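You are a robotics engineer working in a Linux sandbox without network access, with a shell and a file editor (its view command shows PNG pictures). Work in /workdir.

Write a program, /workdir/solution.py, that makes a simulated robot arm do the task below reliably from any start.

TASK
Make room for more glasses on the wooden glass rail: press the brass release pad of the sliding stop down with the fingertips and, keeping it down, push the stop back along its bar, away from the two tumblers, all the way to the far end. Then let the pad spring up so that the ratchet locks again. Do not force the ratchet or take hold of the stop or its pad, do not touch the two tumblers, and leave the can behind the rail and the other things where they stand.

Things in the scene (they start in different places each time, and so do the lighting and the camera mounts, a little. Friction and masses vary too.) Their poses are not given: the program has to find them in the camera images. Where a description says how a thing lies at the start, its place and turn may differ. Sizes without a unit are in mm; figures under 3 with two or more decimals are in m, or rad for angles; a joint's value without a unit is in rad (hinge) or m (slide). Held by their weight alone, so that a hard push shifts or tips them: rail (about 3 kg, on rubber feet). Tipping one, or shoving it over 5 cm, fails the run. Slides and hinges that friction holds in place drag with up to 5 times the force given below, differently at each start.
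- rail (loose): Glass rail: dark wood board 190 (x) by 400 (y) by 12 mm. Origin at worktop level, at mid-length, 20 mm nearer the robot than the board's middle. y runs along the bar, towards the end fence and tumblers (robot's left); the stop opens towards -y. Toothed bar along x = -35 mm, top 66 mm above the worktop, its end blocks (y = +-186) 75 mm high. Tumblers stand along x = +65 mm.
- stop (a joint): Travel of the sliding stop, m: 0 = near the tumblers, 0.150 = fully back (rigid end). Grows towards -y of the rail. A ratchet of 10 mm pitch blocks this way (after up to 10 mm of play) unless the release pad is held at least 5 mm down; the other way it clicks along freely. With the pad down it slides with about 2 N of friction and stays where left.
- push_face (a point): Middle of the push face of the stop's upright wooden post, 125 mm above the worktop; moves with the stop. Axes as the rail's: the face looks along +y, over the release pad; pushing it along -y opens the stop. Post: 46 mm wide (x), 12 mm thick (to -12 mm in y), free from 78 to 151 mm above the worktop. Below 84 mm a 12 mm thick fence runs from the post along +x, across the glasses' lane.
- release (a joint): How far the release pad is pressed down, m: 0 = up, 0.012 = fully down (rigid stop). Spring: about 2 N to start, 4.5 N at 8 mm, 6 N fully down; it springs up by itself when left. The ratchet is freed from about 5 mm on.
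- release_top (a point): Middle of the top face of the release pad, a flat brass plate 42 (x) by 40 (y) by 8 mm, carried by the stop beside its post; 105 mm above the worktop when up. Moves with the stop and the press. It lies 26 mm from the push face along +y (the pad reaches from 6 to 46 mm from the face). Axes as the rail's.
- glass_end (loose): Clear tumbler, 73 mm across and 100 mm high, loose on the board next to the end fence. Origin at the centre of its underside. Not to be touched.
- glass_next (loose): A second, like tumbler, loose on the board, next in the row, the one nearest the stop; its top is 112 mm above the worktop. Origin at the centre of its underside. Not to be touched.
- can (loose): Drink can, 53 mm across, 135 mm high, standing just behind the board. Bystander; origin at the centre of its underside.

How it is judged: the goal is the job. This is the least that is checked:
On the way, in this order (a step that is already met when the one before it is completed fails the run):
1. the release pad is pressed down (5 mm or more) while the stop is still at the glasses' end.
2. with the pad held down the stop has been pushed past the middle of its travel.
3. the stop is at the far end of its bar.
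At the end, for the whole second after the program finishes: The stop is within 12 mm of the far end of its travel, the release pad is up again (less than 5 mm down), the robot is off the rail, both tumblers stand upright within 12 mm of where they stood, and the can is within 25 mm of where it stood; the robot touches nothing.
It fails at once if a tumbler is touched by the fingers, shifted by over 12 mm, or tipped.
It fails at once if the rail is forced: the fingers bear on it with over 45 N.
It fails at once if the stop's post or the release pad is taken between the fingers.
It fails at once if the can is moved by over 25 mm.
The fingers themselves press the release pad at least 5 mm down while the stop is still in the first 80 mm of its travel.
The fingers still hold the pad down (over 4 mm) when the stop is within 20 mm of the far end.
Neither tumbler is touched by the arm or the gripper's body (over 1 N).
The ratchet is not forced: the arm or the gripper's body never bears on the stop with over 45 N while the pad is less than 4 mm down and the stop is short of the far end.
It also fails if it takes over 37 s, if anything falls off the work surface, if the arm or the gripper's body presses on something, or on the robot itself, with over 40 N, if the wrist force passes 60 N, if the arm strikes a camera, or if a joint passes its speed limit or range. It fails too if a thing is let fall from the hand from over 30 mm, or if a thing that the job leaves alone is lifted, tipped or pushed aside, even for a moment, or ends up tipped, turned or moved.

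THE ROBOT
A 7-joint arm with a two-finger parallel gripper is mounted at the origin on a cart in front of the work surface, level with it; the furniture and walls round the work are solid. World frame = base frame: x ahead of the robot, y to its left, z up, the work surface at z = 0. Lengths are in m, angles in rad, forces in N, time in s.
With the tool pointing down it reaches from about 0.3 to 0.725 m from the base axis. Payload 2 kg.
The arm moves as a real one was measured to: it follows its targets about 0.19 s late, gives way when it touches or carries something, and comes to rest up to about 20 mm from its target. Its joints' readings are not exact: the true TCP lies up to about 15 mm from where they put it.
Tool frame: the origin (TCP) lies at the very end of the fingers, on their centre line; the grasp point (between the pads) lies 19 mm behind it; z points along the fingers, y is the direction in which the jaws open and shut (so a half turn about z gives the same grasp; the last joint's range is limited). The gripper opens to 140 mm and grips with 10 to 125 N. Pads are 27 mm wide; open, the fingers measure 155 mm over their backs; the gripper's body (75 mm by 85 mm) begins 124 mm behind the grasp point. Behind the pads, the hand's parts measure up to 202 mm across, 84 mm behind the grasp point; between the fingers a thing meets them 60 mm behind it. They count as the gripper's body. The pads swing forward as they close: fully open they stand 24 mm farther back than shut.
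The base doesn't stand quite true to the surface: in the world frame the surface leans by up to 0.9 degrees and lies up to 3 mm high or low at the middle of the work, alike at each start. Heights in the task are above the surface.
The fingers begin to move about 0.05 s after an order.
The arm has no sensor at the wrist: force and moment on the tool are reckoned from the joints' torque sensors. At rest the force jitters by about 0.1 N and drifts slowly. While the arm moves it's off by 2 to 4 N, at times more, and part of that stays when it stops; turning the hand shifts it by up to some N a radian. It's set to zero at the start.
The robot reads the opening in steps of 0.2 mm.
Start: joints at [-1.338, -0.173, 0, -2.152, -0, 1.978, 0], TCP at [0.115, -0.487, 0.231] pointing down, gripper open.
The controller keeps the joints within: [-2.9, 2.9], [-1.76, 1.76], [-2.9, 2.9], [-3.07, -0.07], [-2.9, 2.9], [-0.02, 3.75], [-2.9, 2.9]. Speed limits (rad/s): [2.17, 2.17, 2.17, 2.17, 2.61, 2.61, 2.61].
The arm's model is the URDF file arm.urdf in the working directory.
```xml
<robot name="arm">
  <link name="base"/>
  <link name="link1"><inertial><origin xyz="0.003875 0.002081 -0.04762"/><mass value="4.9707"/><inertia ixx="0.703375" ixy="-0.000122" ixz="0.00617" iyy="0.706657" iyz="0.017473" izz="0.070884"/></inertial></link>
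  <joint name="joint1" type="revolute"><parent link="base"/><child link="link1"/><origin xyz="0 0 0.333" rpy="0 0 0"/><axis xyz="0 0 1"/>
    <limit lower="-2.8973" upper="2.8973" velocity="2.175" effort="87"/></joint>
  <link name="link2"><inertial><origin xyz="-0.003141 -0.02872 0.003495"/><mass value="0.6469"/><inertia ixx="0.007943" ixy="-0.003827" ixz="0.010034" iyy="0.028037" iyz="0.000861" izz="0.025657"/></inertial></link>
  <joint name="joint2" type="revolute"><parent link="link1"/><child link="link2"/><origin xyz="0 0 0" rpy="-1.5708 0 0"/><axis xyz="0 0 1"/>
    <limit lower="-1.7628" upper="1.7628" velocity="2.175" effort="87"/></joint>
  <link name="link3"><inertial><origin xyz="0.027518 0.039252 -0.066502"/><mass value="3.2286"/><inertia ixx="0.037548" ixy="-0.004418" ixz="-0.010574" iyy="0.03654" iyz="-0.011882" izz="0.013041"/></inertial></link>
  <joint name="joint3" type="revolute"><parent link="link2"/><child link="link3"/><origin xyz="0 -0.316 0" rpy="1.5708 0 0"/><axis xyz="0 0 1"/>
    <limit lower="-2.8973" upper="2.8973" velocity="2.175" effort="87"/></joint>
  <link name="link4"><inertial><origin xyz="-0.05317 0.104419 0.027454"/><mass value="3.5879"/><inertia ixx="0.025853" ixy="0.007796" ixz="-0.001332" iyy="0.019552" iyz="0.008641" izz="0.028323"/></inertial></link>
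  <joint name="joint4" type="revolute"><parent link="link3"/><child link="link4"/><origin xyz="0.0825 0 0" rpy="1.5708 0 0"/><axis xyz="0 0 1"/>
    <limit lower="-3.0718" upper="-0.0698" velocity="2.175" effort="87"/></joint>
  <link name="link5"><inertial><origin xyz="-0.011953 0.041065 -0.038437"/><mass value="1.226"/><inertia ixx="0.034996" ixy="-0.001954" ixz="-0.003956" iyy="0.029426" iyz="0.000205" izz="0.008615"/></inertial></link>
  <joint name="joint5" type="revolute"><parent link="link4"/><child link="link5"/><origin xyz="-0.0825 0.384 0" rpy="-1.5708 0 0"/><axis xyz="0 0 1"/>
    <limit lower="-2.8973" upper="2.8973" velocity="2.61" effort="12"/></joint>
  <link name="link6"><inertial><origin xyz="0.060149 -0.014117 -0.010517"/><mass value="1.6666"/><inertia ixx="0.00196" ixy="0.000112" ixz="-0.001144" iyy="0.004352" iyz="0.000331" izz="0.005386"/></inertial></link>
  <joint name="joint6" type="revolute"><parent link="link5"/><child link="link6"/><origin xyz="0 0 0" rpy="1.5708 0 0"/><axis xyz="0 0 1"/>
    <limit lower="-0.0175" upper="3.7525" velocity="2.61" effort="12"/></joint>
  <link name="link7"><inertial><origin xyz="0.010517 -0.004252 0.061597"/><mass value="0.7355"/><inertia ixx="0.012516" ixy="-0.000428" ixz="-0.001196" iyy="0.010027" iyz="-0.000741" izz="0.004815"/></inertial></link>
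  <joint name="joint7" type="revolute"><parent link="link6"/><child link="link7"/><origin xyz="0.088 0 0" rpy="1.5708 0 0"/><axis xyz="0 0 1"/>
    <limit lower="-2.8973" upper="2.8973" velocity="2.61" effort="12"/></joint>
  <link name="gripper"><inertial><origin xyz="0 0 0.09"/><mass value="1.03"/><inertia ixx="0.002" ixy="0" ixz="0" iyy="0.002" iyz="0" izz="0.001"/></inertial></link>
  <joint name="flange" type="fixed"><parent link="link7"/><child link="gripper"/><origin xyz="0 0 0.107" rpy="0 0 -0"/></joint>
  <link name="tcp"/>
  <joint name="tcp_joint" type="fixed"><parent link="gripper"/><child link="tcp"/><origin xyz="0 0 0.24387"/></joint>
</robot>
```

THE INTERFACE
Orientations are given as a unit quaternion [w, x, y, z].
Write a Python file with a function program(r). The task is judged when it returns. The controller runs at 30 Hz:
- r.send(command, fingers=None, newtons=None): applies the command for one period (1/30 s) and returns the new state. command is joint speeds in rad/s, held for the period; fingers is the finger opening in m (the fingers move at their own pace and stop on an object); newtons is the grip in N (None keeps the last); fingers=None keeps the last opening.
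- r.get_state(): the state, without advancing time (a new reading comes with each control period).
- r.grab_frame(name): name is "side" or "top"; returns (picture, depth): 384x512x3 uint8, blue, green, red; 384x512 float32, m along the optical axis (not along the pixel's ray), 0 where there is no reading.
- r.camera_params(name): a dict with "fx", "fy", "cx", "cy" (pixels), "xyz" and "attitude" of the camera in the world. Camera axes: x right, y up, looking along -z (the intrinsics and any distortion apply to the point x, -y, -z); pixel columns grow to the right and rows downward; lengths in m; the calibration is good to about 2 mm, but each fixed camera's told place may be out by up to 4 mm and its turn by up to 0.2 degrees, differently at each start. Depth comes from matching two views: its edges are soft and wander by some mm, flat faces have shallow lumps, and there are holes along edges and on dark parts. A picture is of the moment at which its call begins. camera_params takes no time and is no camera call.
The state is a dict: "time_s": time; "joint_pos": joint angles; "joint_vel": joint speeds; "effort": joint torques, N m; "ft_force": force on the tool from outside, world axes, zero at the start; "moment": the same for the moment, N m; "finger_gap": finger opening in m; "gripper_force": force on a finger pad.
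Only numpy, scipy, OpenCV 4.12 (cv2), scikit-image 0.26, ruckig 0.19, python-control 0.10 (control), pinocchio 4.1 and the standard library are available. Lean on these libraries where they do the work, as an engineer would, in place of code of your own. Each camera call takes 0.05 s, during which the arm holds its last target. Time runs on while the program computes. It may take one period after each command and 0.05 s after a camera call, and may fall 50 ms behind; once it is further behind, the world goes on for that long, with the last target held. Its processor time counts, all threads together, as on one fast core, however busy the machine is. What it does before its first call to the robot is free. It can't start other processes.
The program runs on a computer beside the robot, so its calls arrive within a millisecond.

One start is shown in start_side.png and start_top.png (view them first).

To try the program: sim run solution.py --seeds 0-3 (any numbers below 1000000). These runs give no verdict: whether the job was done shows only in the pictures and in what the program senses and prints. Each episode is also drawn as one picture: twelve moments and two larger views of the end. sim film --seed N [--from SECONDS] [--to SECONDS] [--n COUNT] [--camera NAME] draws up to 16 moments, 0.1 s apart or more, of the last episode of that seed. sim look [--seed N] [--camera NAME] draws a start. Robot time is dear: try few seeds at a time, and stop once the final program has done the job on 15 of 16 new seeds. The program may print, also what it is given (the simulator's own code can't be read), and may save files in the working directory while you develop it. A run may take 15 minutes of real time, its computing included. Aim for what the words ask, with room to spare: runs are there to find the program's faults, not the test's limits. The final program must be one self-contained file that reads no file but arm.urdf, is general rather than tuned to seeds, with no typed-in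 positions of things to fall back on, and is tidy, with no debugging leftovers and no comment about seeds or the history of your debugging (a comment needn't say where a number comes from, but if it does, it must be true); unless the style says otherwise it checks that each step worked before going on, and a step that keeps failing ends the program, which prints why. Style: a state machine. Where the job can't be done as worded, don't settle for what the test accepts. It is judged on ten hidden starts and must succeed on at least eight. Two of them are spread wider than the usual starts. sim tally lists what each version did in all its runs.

View /workdir/start_side.png

View /workdir/start_top.png

```bash
cd /workdir; ls -la; sim --help; sim run --help; sim film --help; sim look --help; nproc; python -c "import matplotlib"
```

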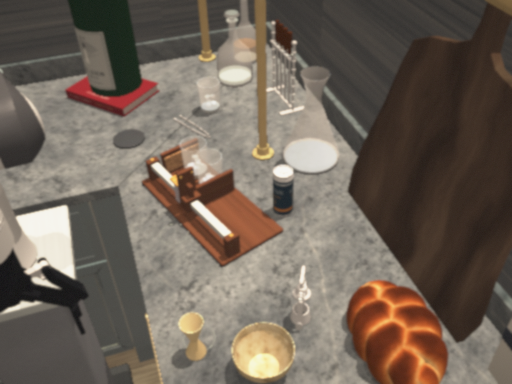

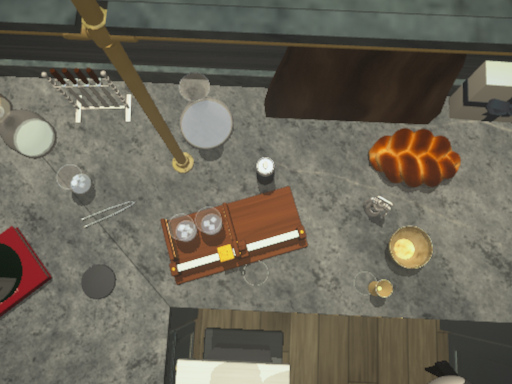

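```text
total 524
drwxr-xr-x  3 agent agent   4096 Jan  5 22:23 .
drwxr-xr-x 23 root  root    4096 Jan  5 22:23 ..
-rw-r--r--  1 agent agent   3564 Jan  1  1970 arm.urdf
drwxr-xr-x  2 agent agent   4096 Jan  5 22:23 pics
-rw-r--r--  1 agent agent 262339 Jan  1  1970 start_side.png
-rw-r--r--  1 agent agent 253475 Jan  1  1970 start_top.png
usage: sim [-h] {run,look,film,tally} ...

positional arguments:
  {run,look,film,tally}

options:
  -h, --help            show this help message and exit
usage: sim run [-h] [--seeds SEEDS] [--film] program

positional arguments:
  program

options:
  -h, --help     show this help message and exit
  --seeds SEEDS
  --film
usage: sim film [-h] [--seed SEED] [--from START] [--to STOP] [--n N]
                [--camera CAMERA]

options:
  -h, --help       show this help message and exit
  --seed SEED
  --from START
  --to STOP
  --n N
  --camera CAMERA
usage: sim look [-h] [--seed SEED] [--camera CAMERA]

options:
  -h, --help       show this help message and exit
  --seed SEED
  --camera CAMERA
4
```

```bash
cd /workdir; mkdir -p data; cat > cap.py <<'E'
import numpy as np, pickle, os, time
def program(r):
    d={}
    for n in ("top","side"):
        d[n]=[r.grab_frame(n) for _ in range(3)]; d[n+"_p"]=r.camera_params(n)
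    d['s']=r.get_state()
    k="%.5f"%d['top_p']['xyz'][0]
    print(k,d['top_p'],d['side_p'],d['s'])
    pickle.dump(d,open(f"data/c_{time.time():.3f}_{k}.pkl","wb"))
E
time sim run cap.py --seeds 0-11; ls data pics; sim look --seed 1; sim tally
```

```text
seed 0: ran (1.6 s)
  peaks (forces smoothed over 0.04 s; joint_speed as a share of its limit): {'wrist_N': 0.06, 'joint_speed': 0.0}
  printed:
    0.35171 {'fx': 466.7340476005628, 'fy': 466.7340476005628, 'cx': 262.1363022534483, 'cy': 190.94423744888047, 'xyz': array([ 0.35170948, -0.03970399,  1.38533433]), 'attitude': array([-0.70231021, -0.07193419,  0.07787147,  0.70393314])} {'fx': 533.289311589038, 'fy': 533.289311589038, 'cx': 261.2230279538718, 'cy': 191.59107799356258, 'xyz': array([ 0.30869041, -1.02856597,  0.94811367]), 'attitude': array([ 0.89583948,  0.41577656, -0.06222776, -0.14397635])} {'time_s': 0.3, 'joint_pos': array([-1.33798149e+00, -1.73079175e-01, -2.14910066e-06, -2.15345167e+00,
           -3.42717783e-06,  1.97843026e+00, -1.18013066e-05]), 'joint_vel': array([-1.09097226e-03,  2.47964748e-03, -1.00369053e-03, -8.46409449e-04,
           -3.37055383e-04,  4.61459038e-05, -1.78109007e-04]), 'effort': array([  0.03849377, -25.96279321,  -0.19191164,  23.88103228,
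             0.69768228,   2.47107605,  -0.07739391]), 'ft_force': array([-0.21915014, -0.51800362,  0.03144853]), 'moment': array([-0.09620112,  0.03260638, -0.05225367]), 'gripper_force': 0.0, 'finger_gap': 0.139941}
seed 1: ran (1.6 s)
  peaks (forces smoothed over 0.04 s; joint_speed as a share of its limit): {'wrist_N': 0.06, 'joint_speed': 0.0}
  printed:
    0.35398 {'fx': 466.7340476005628, 'fy': 466.7340476005628, 'cx': 262.1363022534483, 'cy': 190.94423744888047, 'xyz': array([ 0.35397987, -0.0511694 ,  1.38253476]), 'attitude': array([-0.69759087, -0.06159846,  0.07093002,  0.71031087])} {'fx': 533.289311589038, 'fy': 533.289311589038, 'cx': 261.2230279538718, 'cy': 191.59107799356258, 'xyz': array([ 0.32605046, -1.02320612,  0.97116529]), 'attitude': array([ 0.90398966,  0.4015566 , -0.06015039, -0.13392876])} {'time_s': 0.3, 'joint_pos': array([-1.33801141e+00, -1.73107378e-01,  3.71558939e-05, -2.15338337e+00,
            2.12488700e-05,  1.97844407e+00,  1.12752088e-05]), 'joint_vel': array([-1.08597414e-03,  2.41858013e-04, -1.47565909e-03, -1.85232338e-05,
            2.69148010e-05,  1.47923894e-03, -1.21710458e-03]), 'effort': array([ -0.05544398, -25.99050169,  -0.30025552,  24.13009827,
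             0.63834678,   2.61277311,  -0.04593912]), 'ft_force': array([-0.20407985,  0.11312342, -0.02257958]), 'moment': array([ 0.00164389, -0.00543304, -0.00605404]), 'gripper_force': 0.0, 'finger_gap': 0.139941}
seed 2: ran (1.6 s)
  peaks (forces smoothed over 0.04 s; joint_speed as a share of its limit): {'wrist_N': 0.06, 'joint_speed': 0.0}
  printed:
    0.33831 {'fx': 466.7340476005628, 'fy': 466.7340476005628, 'cx': 262.1363022534483, 'cy': 190.94423744888047, 'xyz': array([ 0.33830604, -0.05755212,  1.40910165]), 'attitude': array([-0.69318481, -0.07220855,  0.0733694 ,  0.71337064])} {'fx': 533.289311589038, 'fy': 533.289311589038, 'cx': 261.2230279538718, 'cy': 191.59107799356258, 'xyz': array([ 0.33061406, -1.02952731,  0.96597544]), 'attitude': array([ 0.89522686,  0.4197742 , -0.06114887, -0.13645257])} {'time_s': 0.3, 'joint_pos': array([-1.33800732e+00, -1.73058653e-01, -8.27917393e-06, -2.15345084e+00,
           -1.90730859e-05,  1.97844383e+00, -1.99482940e-05]), 'joint_vel': array([-2.42069807e-03, -4.24675706e-04,  1.54692389e-04, -1.85605310e-03,
            2.49615515e-04, -4.15104236e-04, -5.51855106e-05]), 'effort': array([ -0.14061409, -26.17922116,  -0.38577217,  24.16045145,
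             0.64529035,   2.60356596,  -0.0314052 ]), 'ft_force': array([ 0.08898083, -0.26704533, -0.25867233]), 'moment': array([ 0.01409134, -0.02356622,  0.02388856]), 'gripper_force': 0.0, 'finger_gap': 0.139941}
seed 3: ran (1.6 s)
  peaks (forces smoothed over 0.04 s; joint_speed as a share of its limit): {'wrist_N': 0.06, 'joint_speed': 0.0}
  printed:
    0.35382 {'fx': 466.7340476005628, 'fy': 466.7340476005628, 'cx': 262.1363022534483, 'cy': 190.94423744888047, 'xyz': array([ 0.35382238, -0.05813483,  1.40455657]), 'attitude': array([-0.69942317, -0.06807253,  0.0693494 ,  0.70807063])} {'fx': 533.289311589038, 'fy': 533.289311589038, 'cx': 261.2230279538718, 'cy': 191.59107799356258, 'xyz': array([ 0.30824735, -1.03290302,  0.96218417]), 'attitude': array([ 0.89969589,  0.41214175, -0.07397228, -0.12334744])} {'time_s': 0.3, 'joint_pos': array([-1.33798558e+00, -1.73102079e-01, -1.27528598e-06, -2.15342322e+00,
           -1.16825539e-05,  1.97846540e+00,  1.25966639e-05]), 'joint_vel': array([-4.04572101e-05, -5.09626149e-04, -3.42867946e-04, -3.71990096e-04,
            2.38584858e-03,  4.74883673e-04,  3.06320400e-04]), 'effort': array([  0.04583987, -25.91041536,  -0.21016435,  24.06658727,
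             0.69451135,   2.61061699,  -0.05188854]), 'ft_force': array([-0.33563621,  0.14144169,  0.10578923]), 'moment': array([-0.00229607,  0.03377988, -0.02161593]), 'gripper_force': 0.0, 'finger_gap': 0.139941}
seed 4: ran (1.6 s)
  peaks (forces smoothed over 0.04 s; joint_speed as a share of its limit): {'wrist_N': 0.06, 'joint_speed': 0.0}
  printed:
    0.35578 {'fx': 466.7340476005628, 'fy': 466.7340476005628, 'cx': 262.1363022534483, 'cy': 190.94423744888047, 'xyz': array([ 0.35577801, -0.05268984,  1.38003011]), 'attitude': array([-0.67724834, -0.0726375 ,  0.07862363,  0.72792637])} {'fx': 533.289311589038, 'fy': 533.289311589038, 'cx': 261.2230279538718, 'cy': 191.59107799356258, 'xyz': array([ 0.31515667, -1.02124391,  0.97157909]), 'attitude': array([ 0.90043888,  0.40875284, -0.0732688 , -0.12947055])} {'time_s': 0.3, 'joint_pos': array([-1.33800042e+00, -1.73085190e-01,  1.07474327e-05, -2.15342298e+00,
           -3.90139845e-06,  1.97839691e+00,  1.11531959e-05]), 'joint_vel': array([-0.00026708, -0.00058898, -0.00120838, -0.00054704,  0.00047793,
           -0.00046607, -0.00193032]), 'effort': array([-2.24883923e-01, -2.59121562e+01, -4.44104186e-01,  2.39104346e+01,
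            6.20035392e-01,  2.52259867e+00, -2.24375044e-02]), 'ft_force': array([ 0.2633072 , -0.27143734,  0.16352245]), 'moment': array([-0.03253753, -0.03539425,  0.01207839]), 'gripper_force': 0.0, 'finger_gap': 0.139941}
seed 5: ran (1.6 s)
  peaks (forces smoothed over 0.04 s; joint_speed as a share of its limit): {'wrist_N': 0.06, 'joint_speed': 0.0}
  printed:
    0.32936 {'fx': 466.7340476005628, 'fy': 466.7340476005628, 'cx': 262.1363022534483, 'cy': 190.94423744888047, 'xyz': array([ 0.32935664, -0.05193858,  1.40925576]), 'attitude': array([-0.69033965, -0.07477117,  0.07977354,  0.71517594])} {'fx': 533.289311589038, 'fy': 533.289311589038, 'cx': 261.2230279538718, 'cy': 191.59107799356258, 'xyz': array([ 0.33821623, -1.03330965,  0.95609343]), 'attitude': array([ 0.89767131,  0.41864559, -0.0549112 , -0.12612237])} {'time_s': 0.3, 'joint_pos': array([-1.33798365e+00, -1.73104701e-01, -5.90798011e-06, -2.15342097e+00,
           -8.20192422e-06,  1.97843042e+00, -3.52281272e-06]), 'joint_vel': array([ 0.00176335, -0.00059182, -0.00135487,  0.00185955,  0.00126236,
           -0.00157688, -0.0020957 ]), 'effort': array([ 1.74894764e-02, -2.59955740e+01, -2.40035288e-01,  2.39905214e+01,
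            7.22122635e-01,  2.48668256e+00, -5.60283213e-02]), 'ft_force': array([-0.13800245, -0.29024325, -0.12047916]), 'moment': array([-0.09318826,  0.05693456,  0.00143253]), 'gripper_force': 0.0, 'finger_gap': 0.139941}
seed 6: ran (1.6 s)
  peaks (forces smoothed over 0.04 s; joint_speed as a share of its limit): {'wrist_N': 0.06, 'joint_speed': 0.0}
  printed:
    0.33802 {'fx': 466.7340476005628, 'fy': 466.7340476005628, 'cx': 262.1363022534483, 'cy': 190.94423744888047, 'xyz': array([ 0.33802421, -0.07116451,  1.40891995]), 'attitude': array([ 0.71163694,  0.07024117, -0.0726058 , -0.69524632])} {'fx': 533.289311589038, 'fy': 533.289311589038, 'cx': 261.2230279538718, 'cy': 191.59107799356258, 'xyz': array([ 0.31219488, -1.03534531,  0.97083177]), 'attitude': array([ 0.89852184,  0.41434296, -0.06672038, -0.12855658])} {'time_s': 0.3, 'joint_pos': array([-1.33800784e+00, -1.73082395e-01,  4.91443659e-06, -2.15344719e+00,
           -1.98059700e-05,  1.97842625e+00,  4.21063927e-06]), 'joint_vel': array([ 8.55563447e-04,  8.10779044e-04, -1.26385068e-04,  6.65322942e-05,
            1.88097057e-06, -1.32541402e-03, -7.70150498e-04]), 'effort': array([ -0.14168587, -25.94895157,  -0.3907752 ,  24.03528539,
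             0.65755824,   2.59441412,  -0.04346812]), 'ft_force': array([-0.08771521, -0.15610608,  0.12304955]), 'moment': array([0.0048601 , 0.01891863, 0.00046075]), 'gripper_force': 0.0, 'finger_gap': 0.139941}
seed 7: ran (1.6 s)
  peaks (forces smoothed over 0.04 s; joint_speed as a share of its limit): {'wrist_N': 0.06, 'joint_speed': 0.0}
  printed:
    0.35583 {'fx': 466.7340476005628, 'fy': 466.7340476005628, 'cx': 262.1363022534483, 'cy': 190.94423744888047, 'xyz': array([ 0.35583033, -0.04121345,  1.37868191]), 'attitude': array([-0.6989072 , -0.0569152 ,  0.08017239,  0.70842203])} {'fx': 533.289311589038, 'fy': 533.289311589038, 'cx': 261.2230279538718, 'cy': 191.59107799356258, 'xyz': array([ 0.31102948, -1.04874382,  0.94130793]), 'attitude': array([ 0.89575795,  0.42224398, -0.07084933, -0.11961642])} {'time_s': 0.3, 'joint_pos': array([-1.33799199e+00, -1.73105684e-01, -1.16698915e-05, -2.15341108e+00,
            5.02624237e-06,  1.97839427e+00,  1.39841734e-05]), 'joint_vel': array([-0.00025416,  0.00064166, -0.0019773 ,  0.00259099, -0.00223743,
           -0.00115726,  0.00031701]), 'effort': array([ -0.10406458, -25.8750609 ,  -0.32531649,  24.04579152,
             0.65812548,   2.62297662,  -0.02972268]), 'ft_force': array([-0.13314044,  0.13094724,  0.22838768]), 'moment': array([ 0.02110022, -0.01225411,  0.0211365 ]), 'gripper_force': 0.0, 'finger_gap': 0.139941}
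seed 8: ran (1.6 s)
  peaks (forces smoothed over 0.04 s; joint_speed as a share of its limit): {'wrist_N': 0.06, 'joint_speed': 0.0}
  printed:
    0.32835 {'fx': 466.7340476005628, 'fy': 466.7340476005628, 'cx': 262.1363022534483, 'cy': 190.94423744888047, 'xyz': array([ 0.32834584, -0.04460169,  1.39908975]), 'attitude': array([-0.66783568, -0.07503467,  0.08243999,  0.73591368])} {'fx': 533.289311589038, 'fy': 533.289311589038, 'cx': 261.2230279538718, 'cy': 191.59107799356258, 'xyz': array([ 0.33763173, -1.01924926,  0.96385368]), 'attitude': array([ 0.90057051,  0.40620355, -0.06145368, -0.14210867])} {'time_s': 0.3, 'joint_pos': array([-1.33799235e+00, -1.73079355e-01, -8.61015956e-06, -2.15341178e+00,
           -1.24253259e-05,  1.97844137e+00,  2.04151983e-07]), 'joint_vel': array([-0.00046829,  0.00066531,  0.00058099,  0.00094439, -0.00013094,
            0.00068734,  0.00090299]), 'effort': array([ -0.19868458, -25.92700535,  -0.43618295,  23.99934842,
             0.62554897,   2.59014997,  -0.06128682]), 'ft_force': array([0.24930464, 0.00574921, 0.1293936 ]), 'moment': array([ 0.01813771, -0.00621182, -0.02884758]), 'gripper_force': 0.0, 'finger_gap': 0.139941}
seed 9: ran (1.6 s)
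  peaks (forces smoothed over 0.04 s; joint_speed as a share of its limit): {'wrist_N': 0.06, 'joint_speed': 0.0}
  printed:
    0.32572 {'fx': 466.7340476005628, 'fy': 466.7340476005628, 'cx': 262.1363022534483, 'cy': 190.94423744888047, 'xyz': array([ 0.32572091, -0.05787279,  1.40524434]), 'attitude': array([ 0.72982155,  0.07764354, -0.07895029, -0.67461014])} {'fx': 533.289311589038, 'fy': 533.289311589038, 'cx': 261.2230279538718, 'cy': 191.59107799356258, 'xyz': array([ 0.3277814 , -1.04888886,  0.95598008]), 'attitude': array([ 0.89718196,  0.41963522, -0.06787991, -0.11984631])} {'time_s': 0.3, 'joint_pos': array([-1.33796351e+00, -1.73102895e-01,  1.22767360e-05, -2.15343109e+00,
           -1.55693797e-05,  1.97843500e+00, -1.84251170e-05]), 'joint_vel': array([ 6.92741712e-05, -2.34164287e-04, -1.63433108e-03,  1.96769724e-03,
            1.01039756e-03,  2.19377941e-03, -1.04904222e-03]), 'effort': array([ 1.83191364e-02, -2.59282762e+01, -1.78108294e-01,  2.40305139e+01,
            6.62001017e-01,  2.60470507e+00, -2.44223353e-02]), 'ft_force': array([-0.29450904, -0.03127491,  0.19019049]), 'moment': array([ 0.02422809, -0.00365849,  0.02281447]), 'gripper_force': 0.0, 'finger_gap': 0.139941}
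seed 10: ran (1.6 s)
  peaks (forces smoothed over 0.04 s; joint_speed as a share of its limit): {'wrist_N': 0.06, 'joint_speed': 0.0}
  printed:
    0.34179 {'fx': 466.7340476005628, 'fy': 466.7340476005628, 'cx': 262.1363022534483, 'cy': 190.94423744888047, 'xyz': array([ 0.34179425, -0.0544471 ,  1.41242865]), 'attitude': array([-0.69385984, -0.06542797,  0.07940631,  0.71272179])} {'fx': 533.289311589038, 'fy': 533.289311589038, 'cx': 261.2230279538718, 'cy': 191.59107799356258, 'xyz': array([ 0.32347333, -1.01004703,  0.94661435]), 'attitude': array([ 0.89977037,  0.41560112, -0.06888527, -0.11377087])} {'time_s': 0.3, 'joint_pos': array([-1.33804038e+00, -1.73091683e-01,  6.16353807e-06, -2.15346987e+00,
            7.59042437e-06,  1.97843954e+00, -2.12596980e-05]), 'joint_vel': array([-2.74236828e-04,  1.28921532e-03,  1.02835398e-03,  8.41493544e-04,
           -7.10250401e-05,  6.33416434e-04,  1.74956347e-03]), 'effort': array([ -0.12945931, -25.89903829,  -0.37008107,  23.99846953,
             0.67654355,   2.61245387,  -0.07574809]), 'ft_force': array([-0.01331747,  0.09169969,  0.15897188]), 'moment': array([ 0.00373426,  0.04067757, -0.00869106]), 'gripper_force': 0.0, 'finger_gap': 0.139941}
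seed 11: ran (1.6 s)
  peaks (forces smoothed over 0.04 s; joint_speed as a share of its limit): {'wrist_N': 0.06, 'joint_speed': 0.0}
  printed:
    0.33158 {'fx': 466.7340476005628, 'fy': 466.7340476005628, 'cx': 262.1363022534483, 'cy': 190.94423744888047, 'xyz': array([ 0.33158069, -0.05358337,  1.37950138]), 'attitude': array([ 0.70833761,  0.07819775, -0.08369117, -0.69651901])} {'fx': 533.289311589038, 'fy': 533.289311589038, 'cx': 261.2230279538718, 'cy': 191.59107799356258, 'xyz': array([ 0.3132241 , -1.03104561,  0.95103097]), 'attitude': array([ 0.89487199,  0.4239082 , -0.06977571, -0.12098471])} {'time_s': 0.3, 'joint_pos': array([-1.33798637e+00, -1.73110958e-01, -1.59170596e-05, -2.15343667e+00,
           -2.08668507e-05,  1.97844106e+00, -3.57737709e-05]), 'joint_vel': array([-0.00265275,  0.0008843 , -0.0006811 , -0.00028903, -0.00048769,
            0.00060514, -0.00423078]), 'effort': array([ -0.20712798, -25.8872788 ,  -0.41275625,  23.92022719,
             0.63191039,   2.54717719,  -0.02698817]), 'ft_force': array([ 0.16303195, -0.15782987,  0.28982007]), 'moment': array([-0.00646075, -0.00672058,  0.0064182 ]), 'gripper_force': 0.0, 'finger_gap': 0.139941}
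12 run
data:
c_1799187966.889_0.35171.pkl
c_1799187966.915_0.35382.pkl
c_1799187966.946_0.33831.pkl
c_1799187966.949_0.35398.pkl
c_1799187972.746_0.35578.pkl
c_1799187972.750_0.32936.pkl
c_1799187972.782_0.33802.pkl
c_1799187973.287_0.35583.pkl
c_1799187977.427_0.34179.pkl
c_1799187977.971_0.32835.pkl
c_1799187978.598_0.32572.pkl
c_1799187979.197_0.33158.pkl

pics:
picture: /workdir/pics/look_1.png
version 1, cap.py: 12 runs, on seeds 0-11; peak wrist force 0 N, highest fall 0 mm, largest shift of a thing to be left alone 0 mm
The program as it stands hasn't run.

real	0m18.684s
user	0m0.018s
sys	0m0.006s
```

```bash
cd /workdir; i=0; for k in 0.35171 0.35398 0.33831 0.35382 0.35578 0.32936 0.33802 0.35583 0.32835 0.32572 0.34179 0.33158; do mv data/c_*_$k.pkl data/s$i.pkl; i=$((i+1)); done
cat > v.py <<'E'
import pickle,cv2,numpy as np
D=[pickle.load(open(f'data/s{i}.pkl','rb')) for i in range(12)]
for n in('top','side'):
    cv2.imwrite(f'pics/all_{n}.png',np.vstack([np.hstack([D[r*4+c][n][0][0] for c in range(4)]) for r in range(3)]))
E
python v.py
```

View /workdir/pics/all_top.png

View /workdir/pics/all_side.png

View /workdir/pics/look_1.png

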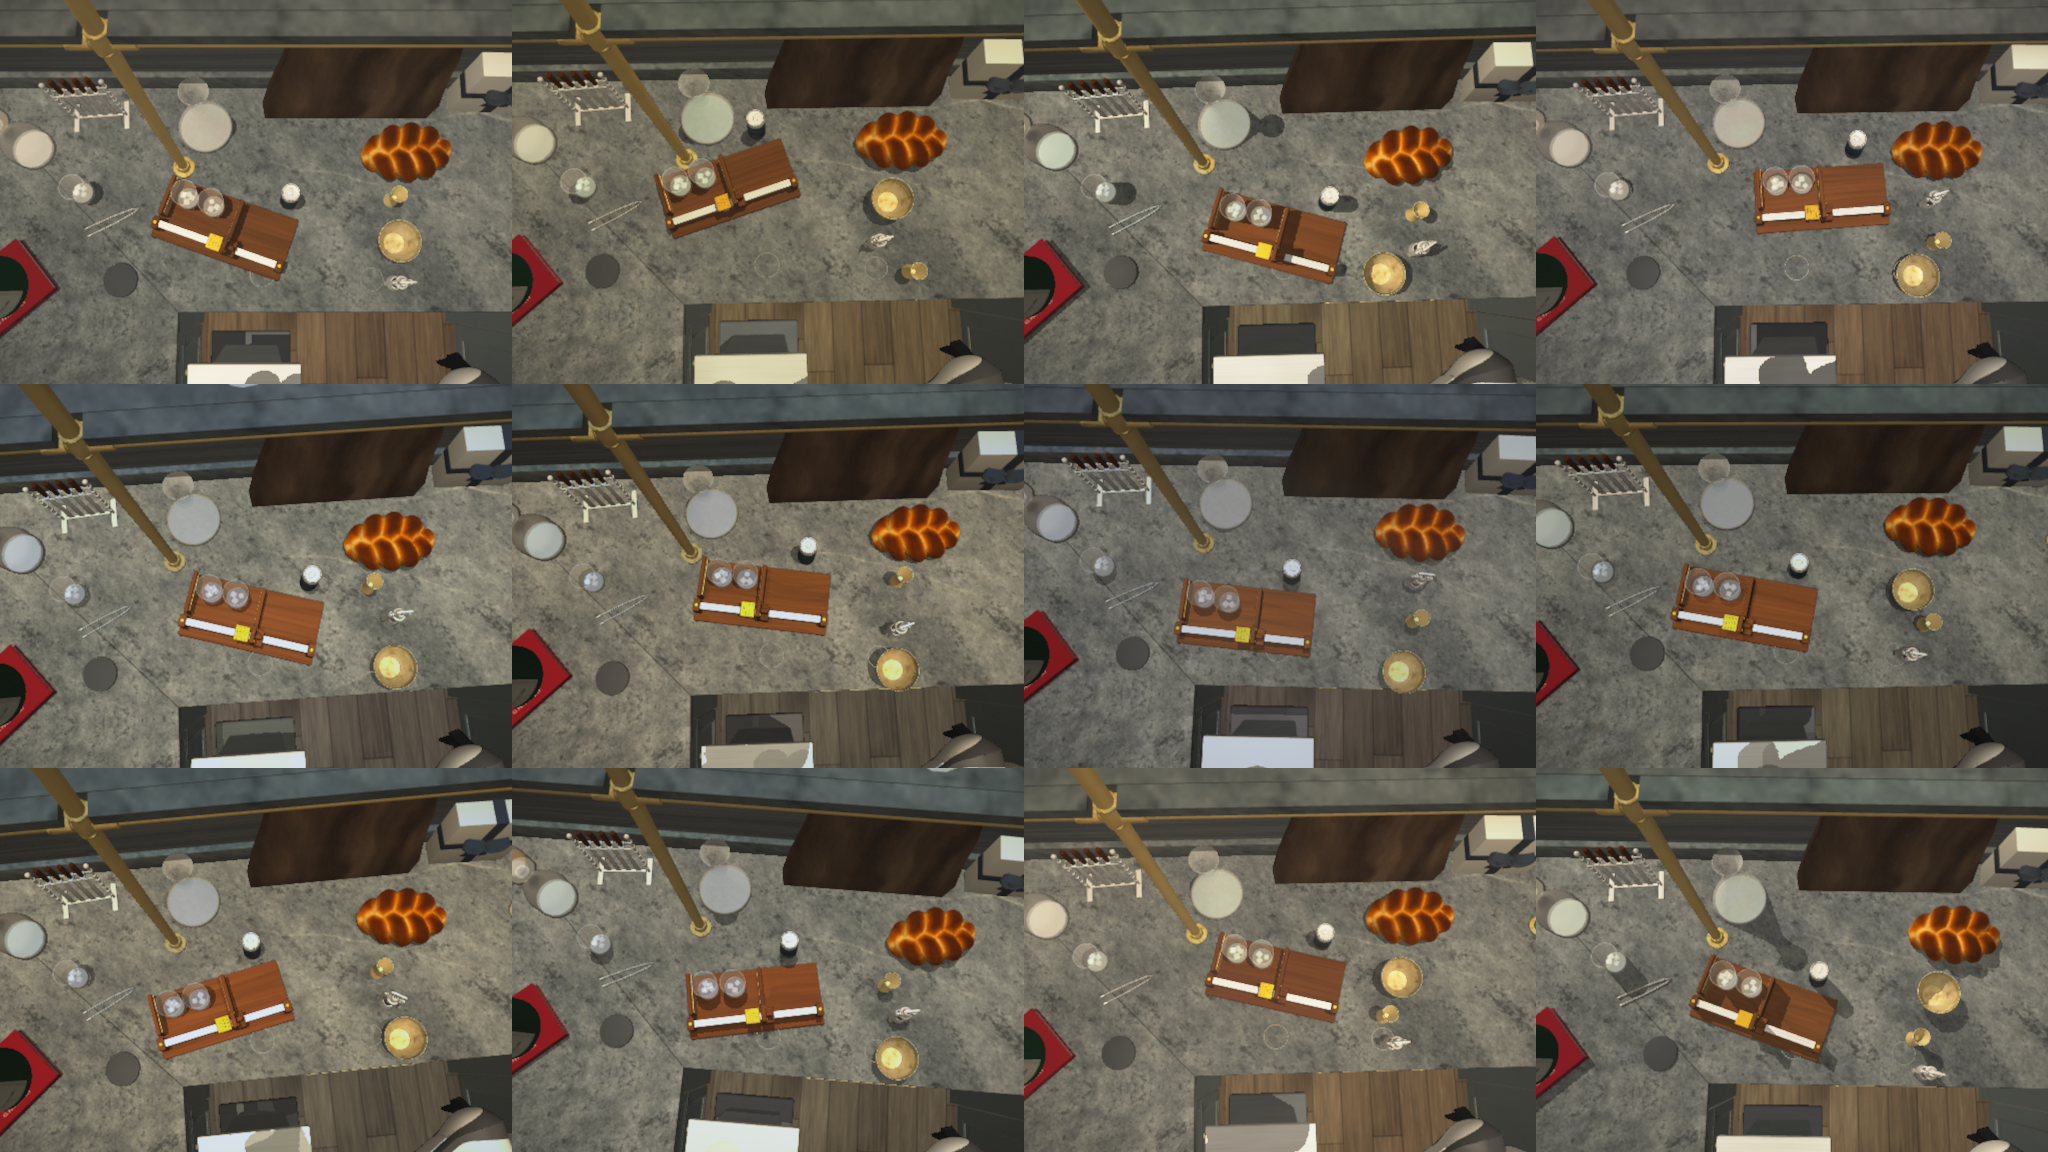

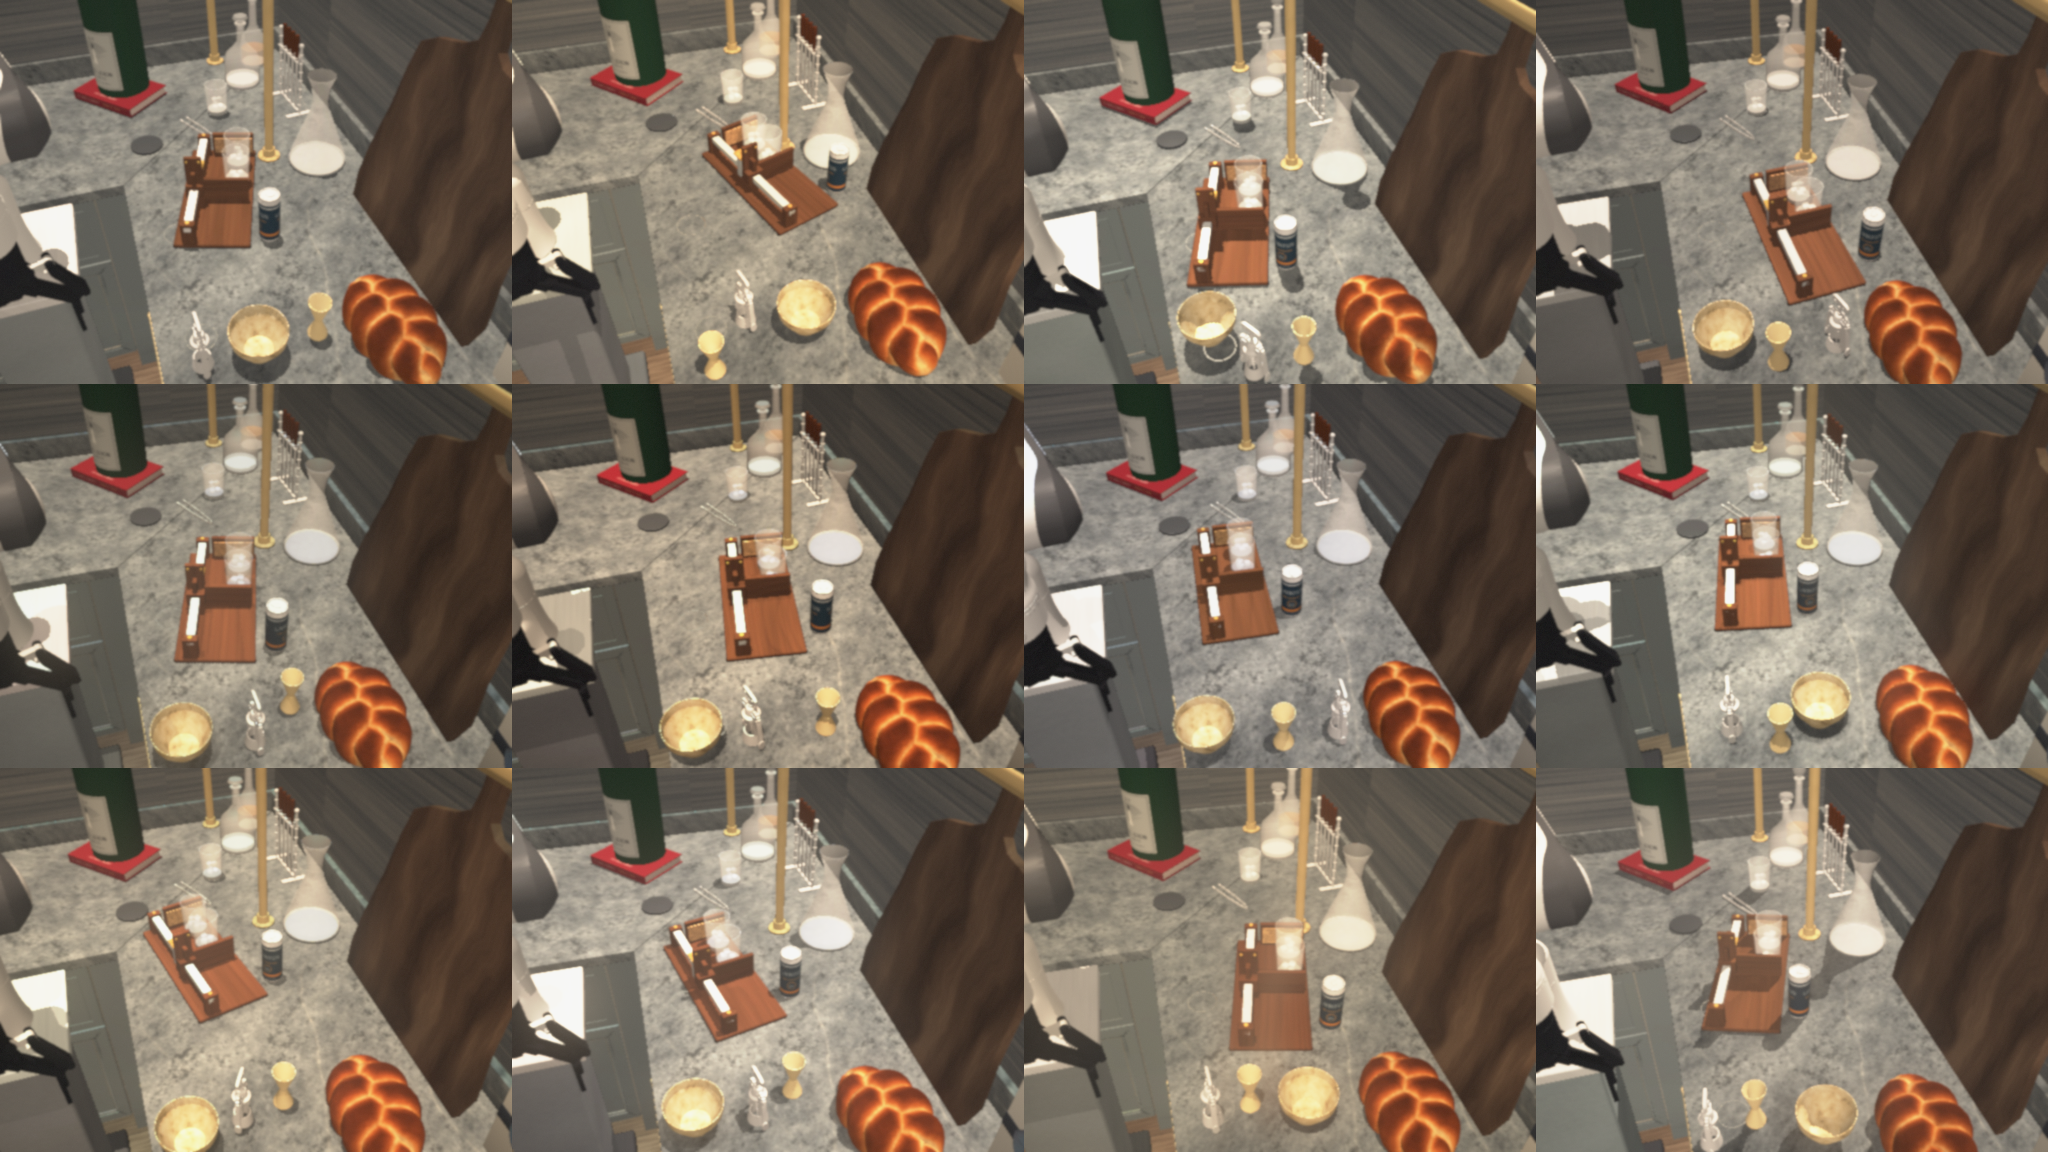

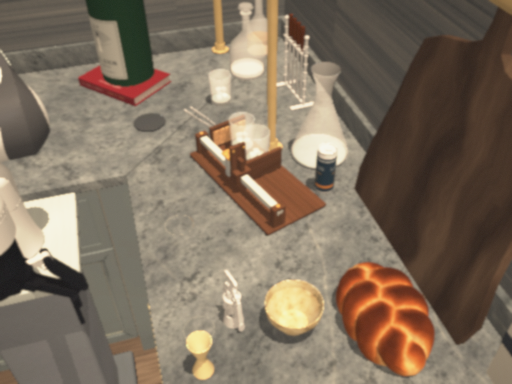

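```bash
cd /workdir; cat > v2.py <<'E'
import pickle,cv2,numpy as np
from scipy.spatial.transform import Rotation as Ro
def cloud(d,p):
    R=Ro.from_quat(np.roll(p['attitude'],-1)).as_matrix()
    v,u=np.mgrid[:384,:512]
    return np.stack([(u-p['cx'])/p['fx']*d,-(v-p['cy'])/p['fy']*d,-d],-1)@R.T+p['xyz']
rows=[]
for s,(u,v) in [(0,(225,228)),(1,(215,188)),(6,(222,232))]:
    D=pickle.load(open(f'data/s{s}.pkl','rb'))
    im,d=D['top'][0];P=cloud(d,D['top_p'])
    z=cv2.applyColorMap(np.clip((P[...,2]+.01)/.18*255,0,255).astype('u1'),cv2.COLORMAP_TURBO);z[d==0]=0
    c=lambda a:cv2.resize(a[v-55:v+55,u-85:u+85],None,fx=5.5,fy=5.5,interpolation=cv2.INTER_NEAREST)
    rows.append(np.hstack([c(im),c(z)]))
    d2=D['top'][1][1];m=(d>0)&(d2>0);print(np.median(abs(d-d2)[m]))
cv2.imwrite('pics/z.png',np.vstack(rows))
o=[]
for n in('top','side'):
    im,d=D[n][0];P=cloud(d,D[n+'_p'])
    z=cv2.applyColorMap(np.clip((P[...,2]+.05)/.6*255,0,255).astype('u1'),cv2.COLORMAP_TURBO);z[d==0]=0;o.append(z)
    if n=='top':
        for u,v in [(179,160),(150,115),(110,55),(90,25),(300,60),(300,100),(300,40),(300,20),(380,287),(398,234),(398,195),(218,250)]: print(u,v,P[v,u],d[v,u])
cv2.imwrite('pics/z2.png',cv2.resize(np.hstack(o),None,fx=2,fy=2))
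E
python v2.py
```

View /workdir/pics/z.png

View /workdir/pics/z2.png

```text
0.00304991
0.0031570792
0.0031867027
179 160 [0.70803343 0.18122695 0.04230638] 1.4128458
150 115 [0.71104761 0.18425924 0.4122362 ] 1.0510695
110 55 [0.70347374 0.18198411 0.7045654 ] 0.7631868
90 25 [0.70373985 0.18312426 0.7933942 ] 0.67622346
300 60 [ 0.91705659 -0.16272686  0.29020006] 1.2123661
300 100 [ 0.88993223 -0.1798552   0.0911298 ] 1.4019378
300 40 [ 0.69988689 -0.12306585  0.77224798] 0.6964653
300 20 [ 0.71506843 -0.12052866  0.80089476] 0.67145234
380 287 [ 0.34513565 -0.42459989  0.01369481] 1.3685251
398 234 [ 0.49538044 -0.46584063  0.07193702] 1.3417127
398 195 [ 0.60050746 -0.45636729  0.11743083] 1.3182695
218 250 [0.43474323 0.04574763 0.11122859] 1.2905304
```

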